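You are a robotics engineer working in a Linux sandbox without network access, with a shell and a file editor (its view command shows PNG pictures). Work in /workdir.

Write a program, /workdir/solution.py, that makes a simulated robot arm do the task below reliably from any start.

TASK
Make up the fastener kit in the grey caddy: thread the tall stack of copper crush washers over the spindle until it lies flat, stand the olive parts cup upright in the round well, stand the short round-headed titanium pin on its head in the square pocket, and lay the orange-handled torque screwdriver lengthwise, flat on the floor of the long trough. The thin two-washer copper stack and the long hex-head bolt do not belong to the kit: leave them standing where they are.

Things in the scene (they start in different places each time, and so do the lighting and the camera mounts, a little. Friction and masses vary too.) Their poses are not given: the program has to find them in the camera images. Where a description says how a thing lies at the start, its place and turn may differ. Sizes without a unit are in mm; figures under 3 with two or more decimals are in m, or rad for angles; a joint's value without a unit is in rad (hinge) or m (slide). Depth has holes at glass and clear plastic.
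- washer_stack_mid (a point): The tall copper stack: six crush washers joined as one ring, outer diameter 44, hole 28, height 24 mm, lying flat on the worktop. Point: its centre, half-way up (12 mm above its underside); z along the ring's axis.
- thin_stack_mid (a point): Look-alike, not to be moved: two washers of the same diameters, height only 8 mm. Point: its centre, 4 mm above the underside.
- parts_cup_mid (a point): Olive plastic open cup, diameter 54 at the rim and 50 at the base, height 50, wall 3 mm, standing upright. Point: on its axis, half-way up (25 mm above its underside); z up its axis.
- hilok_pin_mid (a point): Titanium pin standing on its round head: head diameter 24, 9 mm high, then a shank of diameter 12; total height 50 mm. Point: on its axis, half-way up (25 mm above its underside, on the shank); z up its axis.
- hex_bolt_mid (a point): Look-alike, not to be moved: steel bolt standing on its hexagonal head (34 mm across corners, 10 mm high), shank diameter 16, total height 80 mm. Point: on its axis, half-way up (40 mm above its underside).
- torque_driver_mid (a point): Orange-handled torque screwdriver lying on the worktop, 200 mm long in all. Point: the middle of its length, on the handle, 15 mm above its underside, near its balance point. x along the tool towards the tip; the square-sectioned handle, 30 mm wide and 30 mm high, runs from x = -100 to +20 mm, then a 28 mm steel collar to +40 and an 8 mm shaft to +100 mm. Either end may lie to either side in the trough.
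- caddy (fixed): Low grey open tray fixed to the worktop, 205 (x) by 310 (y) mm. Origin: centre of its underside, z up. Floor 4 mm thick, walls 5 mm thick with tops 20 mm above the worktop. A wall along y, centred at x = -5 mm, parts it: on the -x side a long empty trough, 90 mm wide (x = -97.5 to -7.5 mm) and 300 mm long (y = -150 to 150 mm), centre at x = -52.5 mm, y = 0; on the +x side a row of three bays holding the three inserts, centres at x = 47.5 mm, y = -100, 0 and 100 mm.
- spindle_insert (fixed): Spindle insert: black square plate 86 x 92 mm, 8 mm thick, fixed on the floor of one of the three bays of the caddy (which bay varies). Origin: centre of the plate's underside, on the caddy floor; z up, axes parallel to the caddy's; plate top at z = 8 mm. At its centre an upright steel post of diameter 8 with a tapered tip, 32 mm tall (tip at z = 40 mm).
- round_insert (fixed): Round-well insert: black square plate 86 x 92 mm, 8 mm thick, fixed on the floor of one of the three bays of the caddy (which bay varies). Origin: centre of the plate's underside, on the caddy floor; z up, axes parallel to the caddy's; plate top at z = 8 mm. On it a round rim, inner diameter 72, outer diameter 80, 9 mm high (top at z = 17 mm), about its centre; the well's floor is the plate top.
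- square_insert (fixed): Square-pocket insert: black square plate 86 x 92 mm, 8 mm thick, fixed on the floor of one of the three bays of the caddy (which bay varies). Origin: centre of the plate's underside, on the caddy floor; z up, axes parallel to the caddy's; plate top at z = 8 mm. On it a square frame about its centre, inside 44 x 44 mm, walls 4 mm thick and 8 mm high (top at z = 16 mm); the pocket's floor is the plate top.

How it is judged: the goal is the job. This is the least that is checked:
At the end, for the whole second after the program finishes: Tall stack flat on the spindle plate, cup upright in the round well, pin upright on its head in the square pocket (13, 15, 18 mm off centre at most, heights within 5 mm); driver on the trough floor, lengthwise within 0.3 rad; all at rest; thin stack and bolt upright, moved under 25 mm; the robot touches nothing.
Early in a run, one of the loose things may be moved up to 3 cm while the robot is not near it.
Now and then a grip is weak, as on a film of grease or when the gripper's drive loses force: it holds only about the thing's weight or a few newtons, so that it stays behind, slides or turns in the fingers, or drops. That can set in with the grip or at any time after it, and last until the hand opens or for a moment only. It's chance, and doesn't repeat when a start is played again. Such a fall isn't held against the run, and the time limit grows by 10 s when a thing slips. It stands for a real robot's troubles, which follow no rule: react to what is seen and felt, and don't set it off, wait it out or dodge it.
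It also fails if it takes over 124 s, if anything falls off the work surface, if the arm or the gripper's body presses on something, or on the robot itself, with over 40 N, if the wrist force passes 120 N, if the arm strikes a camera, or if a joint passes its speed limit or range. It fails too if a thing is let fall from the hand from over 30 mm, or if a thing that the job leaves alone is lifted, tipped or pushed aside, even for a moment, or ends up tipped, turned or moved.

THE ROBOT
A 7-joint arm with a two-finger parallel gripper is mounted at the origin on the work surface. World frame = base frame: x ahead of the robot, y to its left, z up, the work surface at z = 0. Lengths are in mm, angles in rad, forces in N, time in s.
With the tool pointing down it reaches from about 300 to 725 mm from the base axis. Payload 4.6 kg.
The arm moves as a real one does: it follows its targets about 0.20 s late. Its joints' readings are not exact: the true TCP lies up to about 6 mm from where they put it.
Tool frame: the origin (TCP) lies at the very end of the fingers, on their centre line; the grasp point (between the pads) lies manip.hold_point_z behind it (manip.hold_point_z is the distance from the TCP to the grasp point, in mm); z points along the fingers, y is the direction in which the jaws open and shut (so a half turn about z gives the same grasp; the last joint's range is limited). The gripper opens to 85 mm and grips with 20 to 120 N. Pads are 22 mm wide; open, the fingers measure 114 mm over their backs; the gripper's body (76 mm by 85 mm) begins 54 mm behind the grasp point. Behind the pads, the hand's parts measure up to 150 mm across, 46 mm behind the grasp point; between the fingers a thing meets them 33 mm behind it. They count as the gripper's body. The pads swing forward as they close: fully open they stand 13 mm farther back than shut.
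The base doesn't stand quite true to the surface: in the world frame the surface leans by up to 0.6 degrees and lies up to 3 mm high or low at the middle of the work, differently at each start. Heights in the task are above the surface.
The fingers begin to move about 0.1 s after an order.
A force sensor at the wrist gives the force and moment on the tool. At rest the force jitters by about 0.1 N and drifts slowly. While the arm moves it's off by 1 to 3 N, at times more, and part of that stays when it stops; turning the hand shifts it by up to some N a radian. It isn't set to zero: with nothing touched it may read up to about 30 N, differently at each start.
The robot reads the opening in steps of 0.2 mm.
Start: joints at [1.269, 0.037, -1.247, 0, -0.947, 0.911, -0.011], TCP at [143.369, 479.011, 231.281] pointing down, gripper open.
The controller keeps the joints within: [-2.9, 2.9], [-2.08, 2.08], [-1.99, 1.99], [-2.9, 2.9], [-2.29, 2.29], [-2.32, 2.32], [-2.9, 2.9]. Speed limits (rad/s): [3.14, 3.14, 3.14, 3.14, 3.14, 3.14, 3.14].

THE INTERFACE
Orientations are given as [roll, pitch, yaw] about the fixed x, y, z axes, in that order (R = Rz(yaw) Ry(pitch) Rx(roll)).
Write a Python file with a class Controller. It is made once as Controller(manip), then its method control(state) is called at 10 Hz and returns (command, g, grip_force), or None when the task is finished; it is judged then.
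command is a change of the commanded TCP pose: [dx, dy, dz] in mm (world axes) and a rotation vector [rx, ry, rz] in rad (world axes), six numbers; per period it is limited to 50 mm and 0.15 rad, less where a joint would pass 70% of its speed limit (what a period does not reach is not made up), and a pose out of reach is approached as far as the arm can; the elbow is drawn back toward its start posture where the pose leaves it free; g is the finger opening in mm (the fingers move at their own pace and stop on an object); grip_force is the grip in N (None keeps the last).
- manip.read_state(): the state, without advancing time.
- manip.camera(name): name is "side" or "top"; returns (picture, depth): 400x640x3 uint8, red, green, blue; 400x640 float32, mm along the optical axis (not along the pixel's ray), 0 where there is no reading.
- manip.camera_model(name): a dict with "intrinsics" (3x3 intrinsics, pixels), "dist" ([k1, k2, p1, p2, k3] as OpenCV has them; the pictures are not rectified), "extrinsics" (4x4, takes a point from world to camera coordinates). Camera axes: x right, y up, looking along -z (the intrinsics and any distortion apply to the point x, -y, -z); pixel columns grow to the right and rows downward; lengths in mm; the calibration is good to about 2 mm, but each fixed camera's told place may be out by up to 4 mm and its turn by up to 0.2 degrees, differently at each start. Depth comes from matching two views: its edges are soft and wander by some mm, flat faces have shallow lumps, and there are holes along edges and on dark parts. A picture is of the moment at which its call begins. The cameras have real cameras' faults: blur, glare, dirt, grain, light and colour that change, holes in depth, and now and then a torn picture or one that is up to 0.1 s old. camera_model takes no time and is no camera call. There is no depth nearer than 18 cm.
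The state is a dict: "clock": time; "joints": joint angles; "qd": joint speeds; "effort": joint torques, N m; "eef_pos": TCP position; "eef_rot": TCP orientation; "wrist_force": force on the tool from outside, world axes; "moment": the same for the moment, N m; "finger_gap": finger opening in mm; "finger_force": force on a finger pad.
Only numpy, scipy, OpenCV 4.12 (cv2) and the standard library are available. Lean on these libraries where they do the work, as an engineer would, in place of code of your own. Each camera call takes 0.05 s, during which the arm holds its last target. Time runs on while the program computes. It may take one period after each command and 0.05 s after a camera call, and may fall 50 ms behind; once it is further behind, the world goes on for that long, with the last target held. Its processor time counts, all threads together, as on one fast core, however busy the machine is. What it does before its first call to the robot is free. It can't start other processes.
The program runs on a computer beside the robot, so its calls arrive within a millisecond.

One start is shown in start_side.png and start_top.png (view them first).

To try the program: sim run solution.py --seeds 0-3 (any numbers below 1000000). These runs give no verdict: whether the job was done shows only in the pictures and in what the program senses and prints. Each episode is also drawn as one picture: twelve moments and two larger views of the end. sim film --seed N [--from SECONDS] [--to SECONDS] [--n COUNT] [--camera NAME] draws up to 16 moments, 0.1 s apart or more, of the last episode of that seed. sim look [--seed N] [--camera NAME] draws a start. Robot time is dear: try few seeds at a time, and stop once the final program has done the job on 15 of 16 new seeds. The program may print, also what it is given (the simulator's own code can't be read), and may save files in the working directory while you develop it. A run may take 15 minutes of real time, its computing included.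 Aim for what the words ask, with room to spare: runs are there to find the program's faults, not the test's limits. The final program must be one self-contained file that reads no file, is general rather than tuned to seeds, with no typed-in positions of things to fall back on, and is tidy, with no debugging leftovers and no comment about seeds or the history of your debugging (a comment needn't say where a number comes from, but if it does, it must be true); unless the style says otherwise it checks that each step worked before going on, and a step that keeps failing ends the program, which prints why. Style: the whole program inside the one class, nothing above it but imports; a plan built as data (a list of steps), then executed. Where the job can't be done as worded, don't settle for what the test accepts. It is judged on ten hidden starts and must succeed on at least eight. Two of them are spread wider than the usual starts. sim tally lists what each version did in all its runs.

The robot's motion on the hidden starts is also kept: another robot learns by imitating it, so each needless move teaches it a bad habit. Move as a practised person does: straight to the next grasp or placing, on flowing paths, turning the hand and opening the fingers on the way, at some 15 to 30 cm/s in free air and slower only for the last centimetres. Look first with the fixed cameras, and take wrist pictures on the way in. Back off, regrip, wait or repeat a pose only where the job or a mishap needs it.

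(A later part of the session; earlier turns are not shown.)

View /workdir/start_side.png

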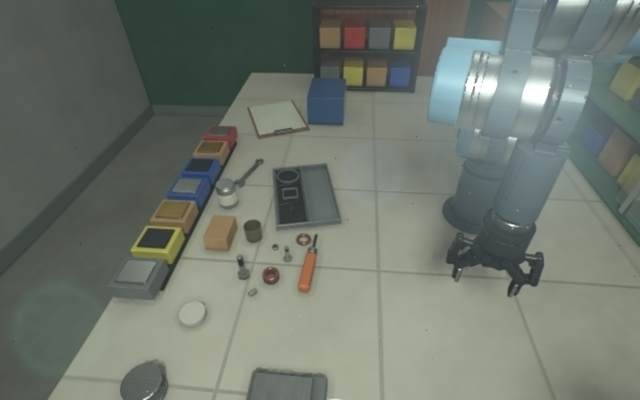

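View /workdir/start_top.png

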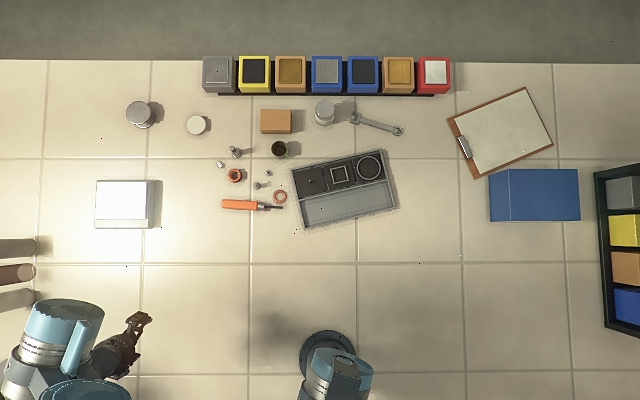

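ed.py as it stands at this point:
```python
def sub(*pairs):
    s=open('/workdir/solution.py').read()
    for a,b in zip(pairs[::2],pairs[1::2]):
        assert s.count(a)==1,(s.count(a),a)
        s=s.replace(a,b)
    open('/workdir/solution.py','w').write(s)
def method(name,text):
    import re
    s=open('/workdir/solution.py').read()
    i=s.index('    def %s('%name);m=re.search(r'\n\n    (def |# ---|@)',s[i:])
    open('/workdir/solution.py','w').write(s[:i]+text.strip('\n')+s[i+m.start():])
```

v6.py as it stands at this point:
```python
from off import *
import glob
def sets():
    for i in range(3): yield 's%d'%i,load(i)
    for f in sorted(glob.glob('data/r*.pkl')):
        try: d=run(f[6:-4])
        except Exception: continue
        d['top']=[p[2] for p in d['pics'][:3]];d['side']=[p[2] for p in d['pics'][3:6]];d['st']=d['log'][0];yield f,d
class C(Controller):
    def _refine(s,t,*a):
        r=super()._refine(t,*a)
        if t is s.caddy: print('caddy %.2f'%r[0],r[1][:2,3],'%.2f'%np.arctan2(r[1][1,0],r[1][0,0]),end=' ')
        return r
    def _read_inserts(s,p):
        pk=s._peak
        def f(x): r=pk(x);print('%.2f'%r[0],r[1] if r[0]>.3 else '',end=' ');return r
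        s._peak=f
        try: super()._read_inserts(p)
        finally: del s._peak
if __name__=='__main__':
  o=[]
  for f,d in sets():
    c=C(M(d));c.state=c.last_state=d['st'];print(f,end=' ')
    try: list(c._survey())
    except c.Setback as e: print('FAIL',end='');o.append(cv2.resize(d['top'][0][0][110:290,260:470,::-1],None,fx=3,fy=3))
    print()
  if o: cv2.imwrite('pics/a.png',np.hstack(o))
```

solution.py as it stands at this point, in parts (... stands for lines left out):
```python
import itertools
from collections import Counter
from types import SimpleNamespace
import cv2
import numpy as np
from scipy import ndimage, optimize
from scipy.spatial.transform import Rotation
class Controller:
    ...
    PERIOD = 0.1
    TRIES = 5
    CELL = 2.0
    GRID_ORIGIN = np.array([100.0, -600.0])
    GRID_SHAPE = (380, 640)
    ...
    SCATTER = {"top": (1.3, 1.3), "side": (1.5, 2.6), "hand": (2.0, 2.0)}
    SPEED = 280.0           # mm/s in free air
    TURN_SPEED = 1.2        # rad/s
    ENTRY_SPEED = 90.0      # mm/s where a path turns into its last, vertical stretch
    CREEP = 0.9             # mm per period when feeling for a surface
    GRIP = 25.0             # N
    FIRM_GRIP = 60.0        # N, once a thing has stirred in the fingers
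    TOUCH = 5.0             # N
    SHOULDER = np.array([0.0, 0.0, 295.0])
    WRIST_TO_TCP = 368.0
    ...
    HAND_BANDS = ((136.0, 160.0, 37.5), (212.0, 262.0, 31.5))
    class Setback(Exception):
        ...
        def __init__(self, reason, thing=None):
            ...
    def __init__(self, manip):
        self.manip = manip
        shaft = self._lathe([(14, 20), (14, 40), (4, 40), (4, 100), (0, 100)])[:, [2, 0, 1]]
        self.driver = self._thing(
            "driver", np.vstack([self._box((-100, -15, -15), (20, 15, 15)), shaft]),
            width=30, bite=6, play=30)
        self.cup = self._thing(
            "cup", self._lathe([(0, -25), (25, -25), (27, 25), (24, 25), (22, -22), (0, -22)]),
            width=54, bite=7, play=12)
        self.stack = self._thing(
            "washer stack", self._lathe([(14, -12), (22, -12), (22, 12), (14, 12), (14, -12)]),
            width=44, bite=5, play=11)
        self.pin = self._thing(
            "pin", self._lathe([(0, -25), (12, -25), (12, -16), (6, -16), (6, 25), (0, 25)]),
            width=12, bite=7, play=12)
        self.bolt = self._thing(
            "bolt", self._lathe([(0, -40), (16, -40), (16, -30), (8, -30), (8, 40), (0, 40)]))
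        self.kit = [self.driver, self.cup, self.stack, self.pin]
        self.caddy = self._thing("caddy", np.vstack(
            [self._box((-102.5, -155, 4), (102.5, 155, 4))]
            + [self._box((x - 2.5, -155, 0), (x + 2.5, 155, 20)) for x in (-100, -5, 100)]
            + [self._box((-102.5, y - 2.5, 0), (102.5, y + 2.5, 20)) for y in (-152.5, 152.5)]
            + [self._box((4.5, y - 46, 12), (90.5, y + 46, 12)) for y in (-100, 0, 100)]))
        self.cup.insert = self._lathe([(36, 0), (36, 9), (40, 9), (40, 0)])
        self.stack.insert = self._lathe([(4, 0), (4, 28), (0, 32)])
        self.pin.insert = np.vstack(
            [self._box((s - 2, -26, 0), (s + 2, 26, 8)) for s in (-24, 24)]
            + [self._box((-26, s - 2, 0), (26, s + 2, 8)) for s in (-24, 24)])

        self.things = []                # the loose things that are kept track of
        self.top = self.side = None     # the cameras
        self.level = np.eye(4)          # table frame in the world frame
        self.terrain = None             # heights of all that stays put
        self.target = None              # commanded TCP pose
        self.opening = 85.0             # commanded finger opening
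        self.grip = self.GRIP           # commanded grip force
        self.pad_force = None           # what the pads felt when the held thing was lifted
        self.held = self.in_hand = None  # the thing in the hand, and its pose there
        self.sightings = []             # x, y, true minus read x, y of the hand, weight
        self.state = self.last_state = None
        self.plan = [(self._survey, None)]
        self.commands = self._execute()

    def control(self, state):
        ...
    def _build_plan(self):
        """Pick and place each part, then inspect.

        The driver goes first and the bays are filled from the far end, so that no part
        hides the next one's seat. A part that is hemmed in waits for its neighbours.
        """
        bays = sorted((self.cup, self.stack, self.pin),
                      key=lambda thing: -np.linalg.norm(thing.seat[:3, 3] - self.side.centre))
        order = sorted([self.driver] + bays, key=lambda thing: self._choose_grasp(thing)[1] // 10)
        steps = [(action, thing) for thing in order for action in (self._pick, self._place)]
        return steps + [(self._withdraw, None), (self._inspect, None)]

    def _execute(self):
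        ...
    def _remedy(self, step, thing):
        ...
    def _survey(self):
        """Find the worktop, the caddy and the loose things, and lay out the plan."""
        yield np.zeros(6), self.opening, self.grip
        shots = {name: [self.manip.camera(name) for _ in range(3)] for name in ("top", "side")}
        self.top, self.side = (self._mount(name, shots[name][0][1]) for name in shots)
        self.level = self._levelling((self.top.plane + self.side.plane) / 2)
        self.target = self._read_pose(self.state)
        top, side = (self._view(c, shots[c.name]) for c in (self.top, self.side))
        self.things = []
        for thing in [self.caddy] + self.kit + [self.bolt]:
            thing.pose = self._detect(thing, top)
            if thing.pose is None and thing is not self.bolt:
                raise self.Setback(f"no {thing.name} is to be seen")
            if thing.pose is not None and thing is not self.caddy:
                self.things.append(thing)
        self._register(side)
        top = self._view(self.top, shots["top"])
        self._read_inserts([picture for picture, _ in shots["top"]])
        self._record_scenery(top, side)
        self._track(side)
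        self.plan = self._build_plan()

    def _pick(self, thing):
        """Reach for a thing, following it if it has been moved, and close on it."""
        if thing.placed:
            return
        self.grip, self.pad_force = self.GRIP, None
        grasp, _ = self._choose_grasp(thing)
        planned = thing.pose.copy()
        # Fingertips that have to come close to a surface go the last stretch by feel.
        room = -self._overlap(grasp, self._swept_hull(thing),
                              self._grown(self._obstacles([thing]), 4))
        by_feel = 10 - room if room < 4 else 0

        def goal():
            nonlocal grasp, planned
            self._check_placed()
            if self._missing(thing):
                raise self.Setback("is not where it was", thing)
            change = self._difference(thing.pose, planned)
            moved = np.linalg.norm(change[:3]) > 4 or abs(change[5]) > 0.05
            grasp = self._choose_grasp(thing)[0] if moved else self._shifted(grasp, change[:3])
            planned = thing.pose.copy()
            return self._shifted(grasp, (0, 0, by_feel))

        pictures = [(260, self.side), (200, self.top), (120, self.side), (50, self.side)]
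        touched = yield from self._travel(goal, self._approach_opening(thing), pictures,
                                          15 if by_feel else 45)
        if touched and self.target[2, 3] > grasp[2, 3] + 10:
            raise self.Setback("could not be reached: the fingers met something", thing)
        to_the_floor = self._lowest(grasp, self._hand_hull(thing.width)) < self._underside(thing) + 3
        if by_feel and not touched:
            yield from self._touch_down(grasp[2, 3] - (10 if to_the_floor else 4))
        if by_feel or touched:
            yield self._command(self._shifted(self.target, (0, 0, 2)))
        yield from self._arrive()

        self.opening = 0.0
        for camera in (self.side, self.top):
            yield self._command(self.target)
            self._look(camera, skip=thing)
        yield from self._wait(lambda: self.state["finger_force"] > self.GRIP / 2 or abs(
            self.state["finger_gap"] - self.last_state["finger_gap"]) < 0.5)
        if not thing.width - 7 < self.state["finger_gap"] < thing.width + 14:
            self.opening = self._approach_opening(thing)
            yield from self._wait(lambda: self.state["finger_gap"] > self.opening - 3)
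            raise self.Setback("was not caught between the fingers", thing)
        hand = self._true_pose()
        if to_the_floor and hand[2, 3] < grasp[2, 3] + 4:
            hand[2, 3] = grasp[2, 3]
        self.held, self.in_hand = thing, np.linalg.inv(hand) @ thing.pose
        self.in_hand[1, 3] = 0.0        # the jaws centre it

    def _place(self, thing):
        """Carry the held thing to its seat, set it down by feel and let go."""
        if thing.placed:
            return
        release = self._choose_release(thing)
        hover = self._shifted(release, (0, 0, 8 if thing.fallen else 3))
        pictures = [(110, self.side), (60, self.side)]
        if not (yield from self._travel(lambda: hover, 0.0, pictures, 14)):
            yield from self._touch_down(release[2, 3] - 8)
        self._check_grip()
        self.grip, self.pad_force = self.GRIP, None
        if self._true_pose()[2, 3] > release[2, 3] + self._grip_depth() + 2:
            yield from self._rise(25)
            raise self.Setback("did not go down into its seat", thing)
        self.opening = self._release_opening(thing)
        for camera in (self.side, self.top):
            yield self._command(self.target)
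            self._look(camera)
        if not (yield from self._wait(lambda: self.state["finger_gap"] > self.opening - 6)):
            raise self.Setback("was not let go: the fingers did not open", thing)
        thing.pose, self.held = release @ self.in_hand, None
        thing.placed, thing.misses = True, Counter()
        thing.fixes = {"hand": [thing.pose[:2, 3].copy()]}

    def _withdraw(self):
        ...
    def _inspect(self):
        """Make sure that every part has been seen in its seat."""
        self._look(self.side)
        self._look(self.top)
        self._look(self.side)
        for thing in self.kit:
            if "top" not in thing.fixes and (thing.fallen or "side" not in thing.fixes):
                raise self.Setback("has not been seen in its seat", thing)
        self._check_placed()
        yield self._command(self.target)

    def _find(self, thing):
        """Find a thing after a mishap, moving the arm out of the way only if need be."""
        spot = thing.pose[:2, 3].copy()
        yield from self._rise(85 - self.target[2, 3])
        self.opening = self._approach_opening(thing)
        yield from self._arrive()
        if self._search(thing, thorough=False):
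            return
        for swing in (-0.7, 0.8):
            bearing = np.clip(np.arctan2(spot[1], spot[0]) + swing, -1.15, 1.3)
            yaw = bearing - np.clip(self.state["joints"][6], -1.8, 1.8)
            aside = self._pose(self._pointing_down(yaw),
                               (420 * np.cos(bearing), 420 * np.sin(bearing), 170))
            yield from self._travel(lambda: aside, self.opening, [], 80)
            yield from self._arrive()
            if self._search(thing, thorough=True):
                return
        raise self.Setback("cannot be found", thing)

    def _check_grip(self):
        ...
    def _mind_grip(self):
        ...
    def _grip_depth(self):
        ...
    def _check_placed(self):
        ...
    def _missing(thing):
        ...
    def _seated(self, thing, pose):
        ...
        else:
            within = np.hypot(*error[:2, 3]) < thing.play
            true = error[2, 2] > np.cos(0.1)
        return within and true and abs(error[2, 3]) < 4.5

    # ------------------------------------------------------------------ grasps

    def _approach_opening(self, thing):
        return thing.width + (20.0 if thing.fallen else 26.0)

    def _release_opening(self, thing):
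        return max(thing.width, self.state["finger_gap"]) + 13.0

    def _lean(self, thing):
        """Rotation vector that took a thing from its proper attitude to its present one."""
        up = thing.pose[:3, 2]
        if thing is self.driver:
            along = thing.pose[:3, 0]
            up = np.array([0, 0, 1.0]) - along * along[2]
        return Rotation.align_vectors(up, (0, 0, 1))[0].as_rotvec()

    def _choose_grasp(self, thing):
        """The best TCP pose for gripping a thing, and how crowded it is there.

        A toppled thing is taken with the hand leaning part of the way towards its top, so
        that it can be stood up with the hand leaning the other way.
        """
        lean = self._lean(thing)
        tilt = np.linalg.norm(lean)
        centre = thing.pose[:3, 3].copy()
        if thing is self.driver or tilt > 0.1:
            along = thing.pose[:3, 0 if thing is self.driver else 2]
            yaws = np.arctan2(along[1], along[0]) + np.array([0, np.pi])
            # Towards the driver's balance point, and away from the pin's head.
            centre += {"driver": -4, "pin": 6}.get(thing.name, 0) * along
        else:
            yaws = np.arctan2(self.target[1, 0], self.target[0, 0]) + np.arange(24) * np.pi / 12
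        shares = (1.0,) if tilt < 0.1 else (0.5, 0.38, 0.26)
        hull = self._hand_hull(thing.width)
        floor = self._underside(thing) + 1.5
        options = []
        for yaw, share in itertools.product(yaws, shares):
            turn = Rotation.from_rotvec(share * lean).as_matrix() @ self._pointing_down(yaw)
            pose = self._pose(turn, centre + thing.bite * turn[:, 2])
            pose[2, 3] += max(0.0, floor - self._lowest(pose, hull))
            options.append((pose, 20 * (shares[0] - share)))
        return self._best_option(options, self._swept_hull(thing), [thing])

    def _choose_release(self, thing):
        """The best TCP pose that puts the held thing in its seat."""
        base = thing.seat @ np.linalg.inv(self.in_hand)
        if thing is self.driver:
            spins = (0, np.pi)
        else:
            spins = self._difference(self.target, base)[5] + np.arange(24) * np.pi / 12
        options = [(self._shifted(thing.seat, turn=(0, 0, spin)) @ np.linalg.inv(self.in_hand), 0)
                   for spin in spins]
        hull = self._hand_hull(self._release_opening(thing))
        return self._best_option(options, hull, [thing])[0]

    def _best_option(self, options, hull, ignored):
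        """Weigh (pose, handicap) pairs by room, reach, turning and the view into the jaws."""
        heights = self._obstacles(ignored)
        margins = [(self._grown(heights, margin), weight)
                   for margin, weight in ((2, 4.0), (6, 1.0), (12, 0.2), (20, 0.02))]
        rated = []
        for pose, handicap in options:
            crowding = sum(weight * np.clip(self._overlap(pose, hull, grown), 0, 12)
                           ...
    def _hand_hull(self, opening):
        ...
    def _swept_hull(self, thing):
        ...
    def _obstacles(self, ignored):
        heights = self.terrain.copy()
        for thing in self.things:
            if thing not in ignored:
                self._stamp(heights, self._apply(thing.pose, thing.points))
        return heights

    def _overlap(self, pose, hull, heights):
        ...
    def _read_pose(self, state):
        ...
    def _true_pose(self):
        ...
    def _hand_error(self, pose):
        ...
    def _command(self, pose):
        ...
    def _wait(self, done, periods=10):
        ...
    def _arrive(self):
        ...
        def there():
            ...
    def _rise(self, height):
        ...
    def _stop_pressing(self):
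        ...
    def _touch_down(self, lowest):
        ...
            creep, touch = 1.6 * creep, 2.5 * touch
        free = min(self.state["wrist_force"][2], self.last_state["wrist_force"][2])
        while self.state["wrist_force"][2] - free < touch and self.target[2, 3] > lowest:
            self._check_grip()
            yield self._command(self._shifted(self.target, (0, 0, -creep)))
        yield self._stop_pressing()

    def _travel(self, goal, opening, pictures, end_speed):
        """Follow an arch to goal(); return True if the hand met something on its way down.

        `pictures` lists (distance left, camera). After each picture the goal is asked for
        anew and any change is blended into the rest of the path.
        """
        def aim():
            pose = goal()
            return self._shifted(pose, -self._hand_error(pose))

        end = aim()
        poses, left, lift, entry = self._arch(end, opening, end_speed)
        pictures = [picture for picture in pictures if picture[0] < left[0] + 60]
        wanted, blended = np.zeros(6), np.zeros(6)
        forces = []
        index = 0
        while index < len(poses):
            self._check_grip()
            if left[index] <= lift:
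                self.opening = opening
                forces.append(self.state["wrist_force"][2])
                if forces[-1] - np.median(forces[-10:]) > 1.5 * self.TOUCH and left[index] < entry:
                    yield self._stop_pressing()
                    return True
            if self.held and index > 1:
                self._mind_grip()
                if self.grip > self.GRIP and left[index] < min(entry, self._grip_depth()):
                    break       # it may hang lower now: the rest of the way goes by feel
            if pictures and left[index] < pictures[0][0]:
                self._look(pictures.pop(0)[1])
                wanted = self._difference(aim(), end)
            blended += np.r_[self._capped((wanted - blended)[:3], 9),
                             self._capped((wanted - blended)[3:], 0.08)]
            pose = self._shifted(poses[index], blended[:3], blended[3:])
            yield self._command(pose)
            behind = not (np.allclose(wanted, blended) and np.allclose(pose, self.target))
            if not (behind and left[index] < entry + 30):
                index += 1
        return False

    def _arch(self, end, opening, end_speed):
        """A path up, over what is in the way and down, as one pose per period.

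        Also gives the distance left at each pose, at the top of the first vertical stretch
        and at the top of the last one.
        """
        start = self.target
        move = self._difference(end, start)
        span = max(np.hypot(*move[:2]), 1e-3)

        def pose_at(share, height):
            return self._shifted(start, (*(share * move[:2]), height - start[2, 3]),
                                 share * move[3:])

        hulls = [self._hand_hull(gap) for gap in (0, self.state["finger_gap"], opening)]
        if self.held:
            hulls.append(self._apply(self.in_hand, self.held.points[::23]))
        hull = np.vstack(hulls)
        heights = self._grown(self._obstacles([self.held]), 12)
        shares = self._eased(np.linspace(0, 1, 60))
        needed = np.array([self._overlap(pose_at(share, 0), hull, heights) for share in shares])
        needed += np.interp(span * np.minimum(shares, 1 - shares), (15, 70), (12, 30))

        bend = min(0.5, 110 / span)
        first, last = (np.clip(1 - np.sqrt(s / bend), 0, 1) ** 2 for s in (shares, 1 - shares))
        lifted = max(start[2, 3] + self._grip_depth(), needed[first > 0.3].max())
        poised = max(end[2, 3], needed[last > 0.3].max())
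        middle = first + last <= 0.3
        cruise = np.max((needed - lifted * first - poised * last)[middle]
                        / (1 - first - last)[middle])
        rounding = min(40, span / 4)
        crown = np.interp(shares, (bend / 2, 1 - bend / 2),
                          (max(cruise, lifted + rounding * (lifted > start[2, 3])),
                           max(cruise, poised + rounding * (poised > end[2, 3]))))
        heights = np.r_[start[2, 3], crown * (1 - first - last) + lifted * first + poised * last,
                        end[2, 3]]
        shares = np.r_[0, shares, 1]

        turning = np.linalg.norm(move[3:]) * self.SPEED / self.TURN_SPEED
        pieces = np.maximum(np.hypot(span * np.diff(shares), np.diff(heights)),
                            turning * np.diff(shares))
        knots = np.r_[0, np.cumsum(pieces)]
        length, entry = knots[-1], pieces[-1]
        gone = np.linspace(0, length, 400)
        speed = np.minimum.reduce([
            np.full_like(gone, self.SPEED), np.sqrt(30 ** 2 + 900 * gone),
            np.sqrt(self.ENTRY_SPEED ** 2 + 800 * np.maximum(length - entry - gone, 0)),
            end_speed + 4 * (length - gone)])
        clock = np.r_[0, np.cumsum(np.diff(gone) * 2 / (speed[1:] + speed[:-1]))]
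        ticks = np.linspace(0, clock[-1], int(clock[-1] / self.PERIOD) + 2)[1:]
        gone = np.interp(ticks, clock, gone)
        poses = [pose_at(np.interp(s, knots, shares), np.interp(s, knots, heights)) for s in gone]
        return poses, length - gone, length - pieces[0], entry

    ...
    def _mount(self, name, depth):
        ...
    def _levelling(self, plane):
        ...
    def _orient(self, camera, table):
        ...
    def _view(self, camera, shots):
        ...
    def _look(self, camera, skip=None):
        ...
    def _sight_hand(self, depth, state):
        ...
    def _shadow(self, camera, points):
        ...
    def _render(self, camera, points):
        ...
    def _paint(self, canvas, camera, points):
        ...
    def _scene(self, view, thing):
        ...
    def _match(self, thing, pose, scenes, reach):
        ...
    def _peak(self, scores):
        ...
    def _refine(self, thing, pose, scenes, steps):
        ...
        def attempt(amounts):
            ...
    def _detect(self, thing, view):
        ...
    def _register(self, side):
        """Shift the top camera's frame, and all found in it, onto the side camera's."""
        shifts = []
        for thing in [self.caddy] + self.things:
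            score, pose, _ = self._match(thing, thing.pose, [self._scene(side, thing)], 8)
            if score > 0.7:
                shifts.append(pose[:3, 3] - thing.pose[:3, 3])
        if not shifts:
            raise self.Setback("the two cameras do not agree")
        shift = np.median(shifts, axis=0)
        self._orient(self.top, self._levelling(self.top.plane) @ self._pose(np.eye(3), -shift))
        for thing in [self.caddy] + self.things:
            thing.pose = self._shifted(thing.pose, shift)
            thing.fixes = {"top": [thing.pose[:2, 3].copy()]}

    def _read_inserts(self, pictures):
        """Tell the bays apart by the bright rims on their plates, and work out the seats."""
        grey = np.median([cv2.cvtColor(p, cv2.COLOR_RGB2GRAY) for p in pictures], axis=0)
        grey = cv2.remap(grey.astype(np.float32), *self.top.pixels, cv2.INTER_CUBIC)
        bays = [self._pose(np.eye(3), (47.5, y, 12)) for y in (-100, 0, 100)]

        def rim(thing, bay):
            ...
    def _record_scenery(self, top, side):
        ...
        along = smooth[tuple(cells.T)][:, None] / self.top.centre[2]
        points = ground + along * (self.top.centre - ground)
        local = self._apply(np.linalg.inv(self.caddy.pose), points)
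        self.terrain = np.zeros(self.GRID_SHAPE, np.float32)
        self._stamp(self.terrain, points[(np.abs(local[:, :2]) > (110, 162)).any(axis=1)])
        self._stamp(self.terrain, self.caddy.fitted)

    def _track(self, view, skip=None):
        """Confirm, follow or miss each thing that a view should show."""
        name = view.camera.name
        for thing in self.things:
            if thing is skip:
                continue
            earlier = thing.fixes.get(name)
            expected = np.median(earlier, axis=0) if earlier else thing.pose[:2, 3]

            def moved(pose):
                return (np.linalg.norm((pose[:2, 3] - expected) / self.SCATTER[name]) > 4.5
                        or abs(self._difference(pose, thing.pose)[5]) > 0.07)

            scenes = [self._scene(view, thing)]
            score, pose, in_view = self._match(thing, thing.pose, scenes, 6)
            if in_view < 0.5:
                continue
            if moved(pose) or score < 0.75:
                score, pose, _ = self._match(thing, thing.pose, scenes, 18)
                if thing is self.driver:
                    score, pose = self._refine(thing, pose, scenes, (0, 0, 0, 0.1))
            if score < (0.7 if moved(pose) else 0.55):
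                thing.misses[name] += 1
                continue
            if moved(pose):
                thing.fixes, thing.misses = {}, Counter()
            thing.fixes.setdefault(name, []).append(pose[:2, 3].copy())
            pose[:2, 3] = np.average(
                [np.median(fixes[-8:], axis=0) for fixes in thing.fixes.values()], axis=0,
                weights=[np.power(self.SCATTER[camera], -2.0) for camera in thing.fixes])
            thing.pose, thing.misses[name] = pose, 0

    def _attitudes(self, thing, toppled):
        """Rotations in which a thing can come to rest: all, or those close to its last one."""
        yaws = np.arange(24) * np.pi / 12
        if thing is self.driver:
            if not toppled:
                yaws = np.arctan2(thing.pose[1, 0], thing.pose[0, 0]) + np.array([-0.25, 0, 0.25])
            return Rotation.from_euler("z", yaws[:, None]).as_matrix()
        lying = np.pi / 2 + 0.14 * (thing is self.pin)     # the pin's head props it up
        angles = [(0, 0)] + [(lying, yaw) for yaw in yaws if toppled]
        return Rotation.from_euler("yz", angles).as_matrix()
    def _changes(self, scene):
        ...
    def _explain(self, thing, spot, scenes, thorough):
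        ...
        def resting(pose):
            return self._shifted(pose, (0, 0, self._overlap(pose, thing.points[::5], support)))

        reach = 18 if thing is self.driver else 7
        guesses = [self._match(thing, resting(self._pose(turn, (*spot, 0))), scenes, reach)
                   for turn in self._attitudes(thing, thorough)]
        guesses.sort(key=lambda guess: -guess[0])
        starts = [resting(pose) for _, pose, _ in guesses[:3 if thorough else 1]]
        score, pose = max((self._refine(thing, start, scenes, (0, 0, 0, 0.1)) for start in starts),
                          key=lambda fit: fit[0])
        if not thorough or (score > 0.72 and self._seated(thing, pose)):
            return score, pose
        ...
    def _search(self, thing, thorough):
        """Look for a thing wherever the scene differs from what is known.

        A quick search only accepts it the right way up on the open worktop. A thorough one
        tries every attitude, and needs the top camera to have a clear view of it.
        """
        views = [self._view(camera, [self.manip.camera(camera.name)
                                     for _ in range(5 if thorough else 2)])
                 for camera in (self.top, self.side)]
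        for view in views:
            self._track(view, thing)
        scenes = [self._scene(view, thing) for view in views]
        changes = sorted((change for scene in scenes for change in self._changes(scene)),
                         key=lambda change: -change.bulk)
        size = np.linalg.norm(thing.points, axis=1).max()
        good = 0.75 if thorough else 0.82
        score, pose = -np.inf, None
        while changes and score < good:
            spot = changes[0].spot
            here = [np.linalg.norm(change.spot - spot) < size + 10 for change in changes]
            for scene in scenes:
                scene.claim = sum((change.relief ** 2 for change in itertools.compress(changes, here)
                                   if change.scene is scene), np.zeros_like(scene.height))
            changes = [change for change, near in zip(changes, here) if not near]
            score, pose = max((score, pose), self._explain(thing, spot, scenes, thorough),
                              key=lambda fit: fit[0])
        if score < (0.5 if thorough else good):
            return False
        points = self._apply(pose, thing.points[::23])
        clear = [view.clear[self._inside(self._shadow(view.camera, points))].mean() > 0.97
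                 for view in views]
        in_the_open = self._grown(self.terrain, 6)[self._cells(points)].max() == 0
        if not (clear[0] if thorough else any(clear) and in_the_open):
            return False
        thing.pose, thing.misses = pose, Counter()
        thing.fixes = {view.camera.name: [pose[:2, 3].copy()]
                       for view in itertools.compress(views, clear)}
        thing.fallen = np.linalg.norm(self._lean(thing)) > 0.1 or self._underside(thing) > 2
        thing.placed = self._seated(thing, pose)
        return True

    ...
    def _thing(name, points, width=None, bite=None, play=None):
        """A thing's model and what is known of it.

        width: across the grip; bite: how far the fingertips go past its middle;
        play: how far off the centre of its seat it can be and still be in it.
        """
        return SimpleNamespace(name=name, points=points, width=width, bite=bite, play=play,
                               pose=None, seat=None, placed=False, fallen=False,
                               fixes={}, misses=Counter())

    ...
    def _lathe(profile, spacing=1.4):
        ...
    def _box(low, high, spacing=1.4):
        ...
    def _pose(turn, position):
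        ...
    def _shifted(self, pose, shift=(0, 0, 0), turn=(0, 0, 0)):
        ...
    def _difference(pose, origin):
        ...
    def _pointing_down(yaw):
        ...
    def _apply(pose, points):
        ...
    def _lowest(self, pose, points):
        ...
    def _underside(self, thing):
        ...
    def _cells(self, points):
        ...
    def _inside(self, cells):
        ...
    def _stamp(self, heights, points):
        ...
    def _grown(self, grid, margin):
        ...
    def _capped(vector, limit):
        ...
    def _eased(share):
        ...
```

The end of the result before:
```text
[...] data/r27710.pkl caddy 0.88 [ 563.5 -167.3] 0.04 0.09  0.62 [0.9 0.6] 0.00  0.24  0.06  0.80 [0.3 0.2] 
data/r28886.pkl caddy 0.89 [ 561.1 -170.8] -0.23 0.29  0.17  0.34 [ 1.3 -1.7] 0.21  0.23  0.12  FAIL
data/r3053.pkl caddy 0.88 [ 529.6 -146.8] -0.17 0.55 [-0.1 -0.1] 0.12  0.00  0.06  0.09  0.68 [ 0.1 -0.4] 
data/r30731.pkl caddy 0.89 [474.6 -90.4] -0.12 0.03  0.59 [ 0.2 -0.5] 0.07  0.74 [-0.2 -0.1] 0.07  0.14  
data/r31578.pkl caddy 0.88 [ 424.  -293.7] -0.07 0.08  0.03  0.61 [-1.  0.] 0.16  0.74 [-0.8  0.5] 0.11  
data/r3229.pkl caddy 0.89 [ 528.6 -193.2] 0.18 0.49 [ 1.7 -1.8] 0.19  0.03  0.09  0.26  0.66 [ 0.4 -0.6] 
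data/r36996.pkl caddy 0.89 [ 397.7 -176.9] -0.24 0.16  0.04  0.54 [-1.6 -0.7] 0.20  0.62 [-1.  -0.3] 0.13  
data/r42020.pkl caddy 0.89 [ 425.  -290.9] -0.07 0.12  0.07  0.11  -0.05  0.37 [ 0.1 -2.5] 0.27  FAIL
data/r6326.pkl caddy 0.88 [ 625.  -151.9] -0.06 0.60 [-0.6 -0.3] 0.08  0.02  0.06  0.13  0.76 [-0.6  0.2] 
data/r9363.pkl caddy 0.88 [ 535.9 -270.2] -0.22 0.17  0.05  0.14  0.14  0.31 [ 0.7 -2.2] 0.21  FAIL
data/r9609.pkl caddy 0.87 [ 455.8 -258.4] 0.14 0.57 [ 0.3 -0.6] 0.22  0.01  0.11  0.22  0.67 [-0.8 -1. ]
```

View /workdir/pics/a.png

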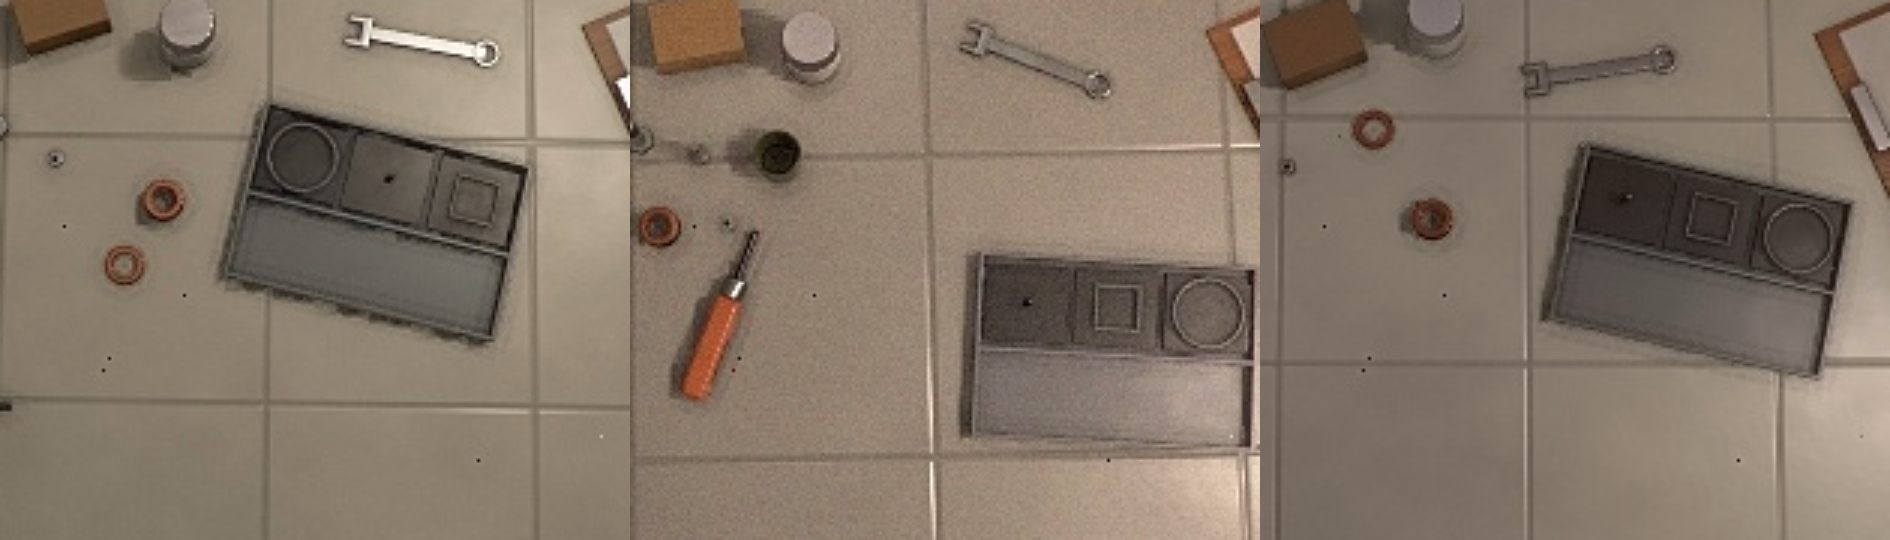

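```bash
cd /workdir; python3 - <<'E'
from ed import *
method('_read_inserts','''
    def _insert_evidence(self, view, pictures, plates):
        """How much each plate looks like each insert, in relief and in edges of brightness."""
        camera = view.camera
        grey = np.mean([cv2.cvtColor(p, cv2.COLOR_RGB2GRAY) for p in pictures], axis=0)
        grey = cv2.remap(grey.astype(np.float32), *camera.pixels, cv2.INTER_LINEAR)
        edges = cv2.morphologyEx(grey, cv2.MORPH_GRADIENT, np.ones((3, 3)))
        bare = self._paint(np.zeros_like(grey), camera,
                           self._apply(self.caddy.pose, self.caddy.points))
        evidence = np.zeros((3, 3, 2))
        for bay, plate in enumerate(plates):
            area = self._apply(plate, self._box((-41, -41, 6), (41, 41, 6), spacing=2))
            area = self._inside(self._shadow(camera, area))
            for kind, thing in enumerate(self.bay_parts):
                fitted = self._paint(bare.copy(), camera, self._apply(plate, thing.insert))
                evidence[kind, bay] = np.corrcoef([fitted[area] - bare[area],
                                                   view.height[area] - bare[area],
                                                   edges[area]])[0, 1:]
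        return evidence

    def _read_inserts(self, views, shots):
        """Tell which insert is in which bay, and work out the seats."""
        plates = [self.caddy.pose @ self._pose(np.eye(3), (47.5, y, 12)) for y in (-100, 0, 100)]
        evidence = sum(self._insert_evidence(view, [p for p, _ in shots[view.camera.name]], plates)
                       for view in views)
        layouts = sorted((evidence[range(3), bays].sum(), bays)
                         for bays in itertools.permutations(range(3)))
        if not layouts[-1][0] - layouts[-2][0] > 0.4:
            raise self.Setback("the inserts cannot be told apart")
        parts = [self._apply(self.caddy.pose, self.caddy.points)]
        for thing, bay in zip(self.bay_parts, layouts[-1][1]):
            thing.seat = self._shifted(plates[bay], (0, 0, -thing.points[:, 2].min()))
            parts.append(self._apply(plates[bay], thing.insert))
        self.driver.seat = self.caddy.pose @ self._shifted(np.eye(4), (-52.5, 0, 19),
                                                           (0, 0, np.pi / 2))
        self.caddy.fitted = np.vstack(parts)
''')
sub('self._read_inserts([picture for picture, _ in shots["top"]])','self._read_inserts((top, side), shots)',
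'        self.kit = [self.driver, self.cup, self.stack, self.pin]\n','        self.bay_parts = [self.cup, self.stack, self.pin]\n        self.kit = [self.driver] + self.bay_parts\n',
'sorted((self.cup, self.stack, self.pin),','sorted(self.bay_parts,')
E
cat > v7.py <<'E'
from v6 import *
import itertools
class C(Controller):
    def _insert_evidence(s,*a):
        e=super()._insert_evidence(*a);s.E.append(e);return e
    def _detect(s,t,v):
        s.sc=[];r=super()._detect(t,v);print(t.name[:3],'%.2f'%s.sc[-1][0],'' if t.name in('caddy','driver') else '/%.2f'%max([x[0] for x in s.sc if np.linalg.norm((x[1]-r)[:2,3])>15]),end=' ');return r
    def _match(s,*a):
        r=super()._match(*a);s.sc.append(r);return r
for f,d in sets():
    c=C(M(d));c.E=[];c.state=c.last_state=d['st'];print(f[-10:],end=' ');list(c._survey())
    E=np.dstack(c.E);P=list(itertools.permutations(range(3)));S=np.array([E[range(3),p].sum(0) for p in P]);b=S.sum(1).argmax()
    print(P[b],(S[b]-np.delete(S,b,0).max(0)).round(2).tolist(),[round(float(c._choose_grasp(t)[1]),1) for t in c.kit])
E
python3 v7.py
```

View /workdir/pics/film_31_14.png

```text
s0 cad 0.89  dri 0.95  cup 0.90 /0.69 was 0.87 /0.63 pin 0.90 /0.47 bol 0.91 /0.06 (2, 1, 0) [1.16, 1.84, 1.23, 0.73] [0.0, 0.0, 0.2, 0.0]
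s1 cad 0.89  dri 0.94  cup 0.85 /0.67 was 0.89 /0.62 pin 0.94 /0.53 bol 0.95 /0.08 (0, 2, 1) [1.04, 1.79, 1.32, 1.25] [0.0, 0.0, 0.0, 0.0]
s2 cad 0.88  dri 0.93  cup 0.86 /0.69 was 0.92 /0.59 pin 0.88 /0.47 bol 0.95 /0.10 (0, 1, 2) [1.26, 1.93, 1.06, 0.82] [0.0, 0.0, 0.0, 0.0]
r11920.pkl cad 0.89  dri 0.94  cup 0.89 /0.66 was 0.89 /0.63 pin 0.79 /0.54 bol 0.96 /0.04 (0, 2, 1) [1.39, 1.99, 1.38, 0.92] [0.0, 0.0, 0.0, 0.0]
r21547.pkl cad 0.89  dri 0.95  cup 0.88 /0.64 was 0.92 /0.66 pin 0.86 /0.47 bol 0.93 /0.07 (2, 1, 0) [1.24, 1.95, 1.27, 0.83] [0.0, 0.0, 0.0, 0.0]
r22644.pkl cad 0.89  dri 0.93  cup 0.86 /0.66 was 0.85 /0.62 pin 0.93 /0.45 bol 0.94 /0.08 (1, 0, 2) [1.41, 1.97, 1.22, 1.2] [0.0, 0.0, 0.0, 0.0]
r23285.pkl cad 0.88  dri 0.94  cup 0.89 /0.62 was 0.84 /0.61 pin 0.88 /0.54 bol 0.93 /0.04 (2, 0, 1) [1.32, 1.96, 1.32, 1.27] [0.0, 0.0, 0.0, 0.0]
r26846.pkl cad 0.89  dri 0.95  cup 0.81 /0.62 was 0.89 /0.58 pin 0.82 /0.47 bol 0.94 /0.08 (0, 2, 1) [1.35, 1.99, 0.76, 0.87] [0.0, 0.0, 0.0, 0.2]
r27710.pkl cad 0.88  dri 0.94  cup 0.85 /0.68 was 0.91 /0.63 pin 0.92 /0.54 bol 0.93 /0.09 (1, 0, 2) [1.37, 1.84, 0.87, 1.02] [0.0, 0.0, 0.2, 0.0]
r28886.pkl cad 0.89  dri 0.92  cup 0.89 /0.64 was 0.94 /0.61 pin 0.91 /0.54 bol 0.93 /0.08 (2, 1, 0) [1.0, 1.45, 1.09, 0.77] [0.0, 0.0, 0.0, 0.0]
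/r3053.pkl cad 0.88  dri 0.90  cup 0.84 /0.64 was 0.84 /0.54 pin 0.89 /0.52 bol 0.93 /0.10 (0, 1, 2) [1.08, 1.96, 1.12, 1.0] [0.0, 0.0, 0.0, 0.0]
r30731.pkl cad 0.89  dri 0.91  cup 0.85 /0.67 was 0.90 /0.64 pin 0.90 /0.54 bol 0.95 /0.27 (1, 2, 0) [0.65, 1.86, 0.79, 0.97] [0.0, 0.0, 0.1, 0.0]
r31578.pkl cad 0.88  dri 0.91  cup 0.92 /0.68 was 0.90 /0.63 pin 0.91 /0.58 bol 0.95 /0.07 (2, 0, 1) [1.05, 1.89, 0.64, 0.72] [0.0, 0.0, 0.0, 0.0]
/r3229.pkl cad 0.89  dri 0.90  cup 0.87 /0.64 was 0.85 /0.61 pin 0.91 /0.47 bol 0.94 /0.11 (0, 1, 2) [1.19, 1.82, 1.05, 1.1] [62.6, 0.0, 0.0, 0.0]
r36996.pkl cad 0.89  dri 0.92  cup 0.81 /0.70 was 0.90 /0.60 pin 0.86 /0.52 bol 0.89 /0.05 (2, 0, 1) [1.17, 1.66, 1.3, 1.02] [0.0, 0.0, 0.0, 0.0]
r42020.pkl cad 0.89  dri 0.91  cup 0.81 /0.65 was 0.89 /0.62 pin 0.94 /0.50 bol 0.94 /0.09 (0, 2, 1) [0.91, 1.95, 0.47, 0.99] [0.0, 0.0, 0.0, 0.0]
/r6326.pkl cad 0.88  dri 0.92  cup 0.83 /0.64 was 0.91 /0.62 pin 0.91 /0.50 bol 0.91 /0.13 (0, 1, 2) [1.25, 1.83, 1.1, 1.11] [0.0, 0.0, 0.0, 0.0]
/r9363.pkl cad 0.88  dri 0.91  cup 0.91 /0.62 was 0.89 /0.63 pin 0.93 /0.54 bol 0.95 /0.06 (0, 2, 1) [0.97, 1.91, 0.71, 0.89] [0.2, 0.0, 0.0, 0.0]
/r9609.pkl cad 0.87  dri 0.94  cup 0.89 /0.69 was 0.93 /0.58 pin 0.95 /0.54 bol 0.93 /0.07 (0, 1, 2) [1.04, 1.78, 0.94, 1.17] [0.0, 0.0, 0.0, 0.0]
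```

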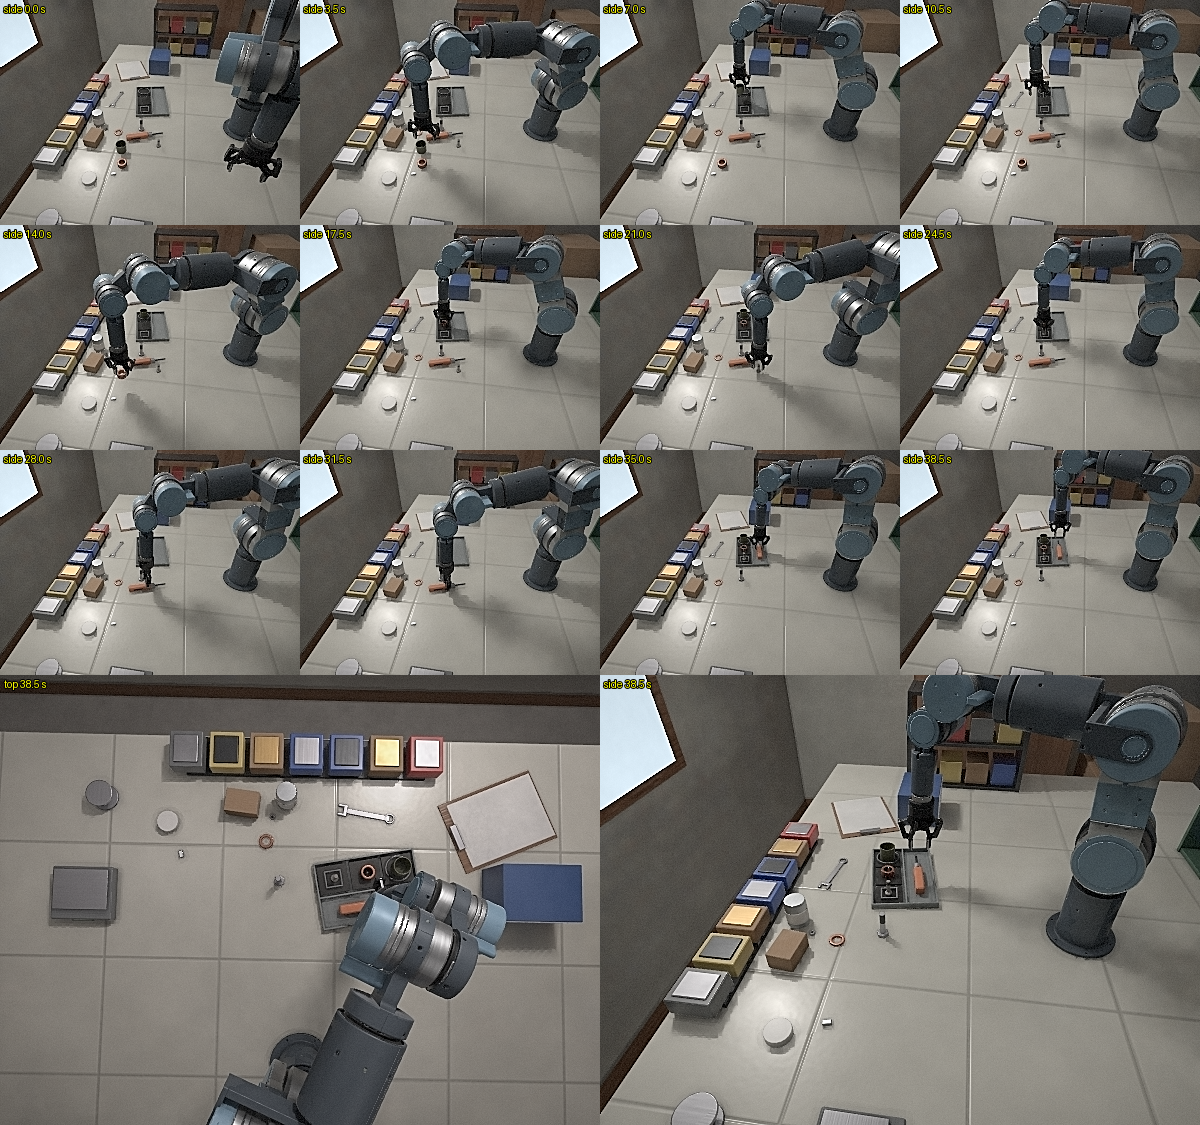

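```bash
cd /workdir; python3 - <<'E'
from ed import *
method('_choose_grasp','''
    def _choose_grasp(self, thing):
        """The best TCP pose for gripping a thing, and how crowded it is there.

        Also settles how wide the fingers open for it: less where there is little room.
        """
        options = list(self._grasp_options(thing))
        for spare in (26.0, 16.0):
            thing.opening = thing.width + spare
            pose, crowding = self._best_option(options, self._swept_hull(thing), thing)
            if crowding < 2:
                break
        return pose, crowding

    def _grasp_options(self, thing):
        """TCP poses that grip a thing, each with a handicap.

        A toppled thing is taken with the hand leaning part of the way towards its top, so
        that it can be stood up with the hand leaning the other way.
        """
        lean = self._lean(thing)
        along = thing.pose[:3, 0 if thing is self.driver else 2]
        yaws = np.arctan2(along[1], along[0]) + np.array([0, np.pi])
        # Each way is: distance along the thing, lean of the hand, handicap.
        if thing is self.driver:
            across = np.cross(along, (0, 0, 1))
            ways = [(shift - 4, lean + pitch * across, abs(shift) / 8 + 3 * abs(pitch))
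                    for shift in (0, 12, -12, -26) for pitch in (0, 0.3, -0.3, 0.55, -0.55)]
        elif np.linalg.norm(lean) > 0.1:
            ways = [(6 * (thing is self.pin), share * lean, 20 * (0.5 - share))
                    for share in (0.5, 0.38, 0.26)]
        else:
            yaws = np.arctan2(self.target[1, 0], self.target[0, 0]) + np.arange(24) * np.pi / 12
            ways = [(0, lean, 0)]
        hull = self._hand_hull(thing.width)
        floor = self._underside(thing) + (7 if thing is self.driver else 1.5)
        for yaw, (shift, hand_lean, handicap) in itertools.product(yaws, ways):
            turn = Rotation.from_rotvec(hand_lean).as_matrix() @ self._pointing_down(yaw)
            pose = self._pose(turn, thing.pose[:3, 3] + shift * along + thing.bite * turn[:, 2])
            pose[2, 3] += max(0.0, floor - self._lowest(pose, hull))
            yield pose, handicap
''')
method('_track','''
    def _track(self, view, skip=None):
        for thing in self.things:
            if thing is not skip:
                self._follow(thing, self._scene(view, thing))

    def _follow(self, thing, scene):
        """Confirm a thing where it was, find it close by, or note that it is missing."""
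        name = scene.camera.name
        earlier = thing.fixes.get(name)
        expected = np.median(earlier, axis=0) if earlier else thing.pose[:2, 3]

        def moved(pose):
            return (np.linalg.norm((pose[:2, 3] - expected) / self.SCATTER[name]) > 4.5
                    or abs(self._difference(pose, thing.pose)[5]) > 0.07)

        score, pose, in_view = self._match(thing, thing.pose, [scene], 6)
        if in_view < 0.5:
            return
        if in_view < 0.85 and score > 0.5:      # it is there, but too much hidden to measure
            thing.misses[name] = 0
            return
        if moved(pose) or score < 0.75:
            score, pose, _ = self._match(thing, thing.pose, [scene], 18)
            if thing is self.driver:
                score, pose = self._refine(thing, pose, [scene], (0, 0, 0, 0.1))
        if score < (0.7 if moved(pose) else 0.55):
            thing.misses[name] += 1
            return
        if moved(pose):
            thing.fixes, thing.misses = {}, Counter()
        thing.fixes.setdefault(name, []).append(pose[:2, 3].copy())
        pose[:2, 3] = np.average(
            [np.median(fixes[-8:], axis=0) for fixes in thing.fixes.values()], axis=0,
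            weights=[np.power(self.SCATTER[source], -2.0) for source in thing.fixes])
        thing.pose, thing.misses[name] = pose, 0
''')
s=open('solution.py').read()
i=s.index('    def _approach_opening');j=s.index('    def _release_opening')
s=(s[:i]+s[j:]).replace('self._approach_opening(thing)','thing.opening').replace('self._obstacles([thing])','self._obstacles(thing)').replace('self._obstacles([self.held])','self._obstacles(self.held)')
open('solution.py','w').write(s)
sub('hull, [thing])[0]','hull, thing)[0]','if thing not in ignored:','if thing is not ignored:',
'return self._shifted(grasp, (0, 0, by_feel))','return self._shifted(grasp, (0, 0, by_feel)), thing.opening',
'''self._travel(goal, thing.opening, pictures,
                                          15 if by_feel else 45)''','self._travel(goal, pictures, 15 if by_feel else 45)',
'lambda: hover, 0.0, pictures','lambda: (hover, 0.0), pictures','lambda: aside, self.opening, []','lambda: (aside, thing.opening), []',
'def _travel(self, goal, opening, pictures','def _travel(self, goal, pictures',
'''        `pictures` lists (distance left, camera). After each picture the goal is asked for
        anew and any change is blended into the rest of the path.''','''        goal() gives a pose and a finger opening. `pictures` lists (distance left, camera);
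        after each one the goal is asked for anew and any change is blended into the path.''',
'''            pose = goal()
            return self._shifted(pose, -self._hand_error(pose))

        end = aim()''','''            pose, gap = goal()
            return self._shifted(pose, -self._hand_error(pose)), gap

        end, opening = aim()''',
'''                wanted = self._difference(aim(), end)
''','''                revised, opening = aim()
                wanted = self._difference(revised, end)
''',
'by_feel = 10 - room if room < 4 else 0','by_feel = min(10 - room, 20) if room < 4 else 0',
'fixes={}, misses=Counter())','opening=None, fixes={}, misses=Counter())',
'''        play: how far off the centre of its seat it can be and still be in it.
''','''        play: how far off the centre of its seat it can be and still be in it;
        fixes: its measured places, by source; misses: for each camera that has had it in
        view, how many pictures in a row have failed to show it.
''',
'''            if "top" not in thing.fixes and (thing.fallen or "side" not in thing.fixes):
''','''            witnesses = ("top",) if thing.fallen else ("top", "side")
            if not any(thing.misses.get(name) == 0 for name in witnesses):
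''',
'''        thing.pose, thing.misses = pose, Counter()
        thing.fixes = {view.camera.name: [pose[:2, 3].copy()]
                       for view in itertools.compress(views, clear)}
''','''        thing.fixes = {view.camera.name: [pose[:2, 3].copy()]
                       for view in itertools.compress(views, clear)}
        thing.pose, thing.misses = pose, Counter(dict.fromkeys(thing.fixes, 0))
''',
'''        shifts = []
''','''        shifts = {}
''','shifts.append(pose[:3, 3] - thing.pose[:3, 3])','shifts[thing.name] = pose[:3, 3] - thing.pose[:3, 3]','np.median(shifts, axis=0)','np.median(list(shifts.values()), axis=0)',
'''        for thing in [self.caddy] + self.things:
            thing.pose = self._shifted(thing.pose, shift)''','''        self.caddy.pose = self._shifted(self.caddy.pose, (shift + shifts.get("caddy", shift)) / 2)
        for thing in self.things:
            thing.pose = self._shifted(thing.pose, shift)''','layouts[-2][0] > 0.4','layouts[-2][0] > 0.8')
E
cat > v8.py <<'E'
from v6 import *
for f,d in sets():
    c=Controller(M(d));c.state=c.last_state=d['st'];t=time.process_time();list(c._survey());t=time.process_time()-t
    g,cr=c._choose_grasp(c.driver);I=np.linalg.inv(c.driver.pose)
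    print(f[-10:],'%.2f'%t,'bolt in driver',(I@c.bolt.pose)[:2,3],'grasp',(I@g)[:3,3],(I@g)[:3,2],c.driver.opening,'%.1f'%cr,[int(np.linalg.norm((t.pose-c.bolt.pose)[:2,3])) for t in c.bay_parts],[(t.opening,list(t.fixes)) for t in c.bay_parts if len(t.fixes)<2 or t.opening<t.width+20],max(int(np.hypot(*t.pose[:2,3])) for t in c.kit))
E
python3 v8.py
```

```text
s0 1.00 bolt in driver [182.5 194.9] grasp [-4.  0. -6.] [ 0.  0. -1.] 56.0 0.0 [151, 186, 230] [] 707
s1 0.97 bolt in driver [-204.7  176.2] grasp [-4.  0. -6.] [ 0. -0. -1.] 56.0 0.0 [232, 66, 352] [] 621
s2 1.01 bolt in driver [181.4  99.6] grasp [-4.  0. -6.] [ 0.  0. -1.] 56.0 0.0 [120, 274, 182] [] 709
r11920.pkl 0.95 bolt in driver [-48.2 -79.8] grasp [-4.  0. -6.] [ 0.  0. -1.] 56.0 0.0 [160, 77, 130] [] 689
r21547.pkl 0.90 bolt in driver [-181.9   -9.2] grasp [-4.  0. -6.] [ 0. -0. -1.] 56.0 0.0 [192, 158, 76] [] 719
r22644.pkl 1.01 bolt in driver [  87.7 -306.1] grasp [-4.  0. -6.] [-0. -0. -1.] 56.0 0.0 [98, 150, 134] [] 697
r23285.pkl 0.87 bolt in driver [-160.2 -196.9] grasp [-4.  0. -6.] [ 0. -0. -1.] 56.0 0.0 [86, 148, 150] [] 700
r26846.pkl 0.86 bolt in driver [-117.8  -94.8] grasp [-4.  0. -6.] [-0. -0. -1.] 56.0 0.0 [164, 107, 61] [] 687
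r27710.pkl 1.02 bolt in driver [-198.2   50.7] grasp [-4. -0. -6.] [ 0. -0. -1.] 56.0 0.0 [90, 261, 130] [] 714
r28886.pkl 1.01 bolt in driver [ 64.4 315.4] grasp [-4.  0. -6.] [ 0.  0. -1.] 56.0 0.0 [228, 212, 152] [] 620
/r3053.pkl 0.98 bolt in driver [-79.  230.9] grasp [-4.  0. -6.] [ 0.  0. -1.] 56.0 0.0 [206, 193, 113] [] 686
r30731.pkl 0.88 bolt in driver [183.5 -82.1] grasp [-4.  0. -6.] [ 0. -0. -1.] 56.0 0.0 [258, 432, 60] [] 673
r31578.pkl 0.89 bolt in driver [-61.4  88.2] grasp [-4. -0. -6.] [ 0.  0. -1.] 56.0 0.0 [140, 151, 241] [] 670
/r3229.pkl 0.88 bolt in driver [-8.9 60.9] grasp [-26.9   0.   -2.9] [ 0.5  0.  -0.9] 56.0 0.2 [176, 252, 152] [] 682
r36996.pkl 0.90 bolt in driver [192.7  -3.7] grasp [-4.  0. -6.] [-0. -0. -1.] 56.0 0.0 [80, 211, 259] [] 629
r42020.pkl 1.02 bolt in driver [151.7 163.4] grasp [-4.  0. -6.] [ 0.  0. -1.] 56.0 0.0 [163, 107, 69] [] 687
/r6326.pkl 1.04 bolt in driver [196.1 136.8] grasp [-4.  0. -6.] [ 0.  0. -1.] 56.0 0.0 [117, 229, 224] [] 669
/r9363.pkl 1.08 bolt in driver [228.1 146.6] grasp [-4.  0. -6.] [ 0.  0. -1.] 56.0 0.2 [285, 271, 137] [] 682
/r9609.pkl 1.06 bolt in driver [ 12.  128.7] grasp [-4. -0. -6.] [-0.  0. -1.] 56.0 0.0 [310, 87, 234] [] 712
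```

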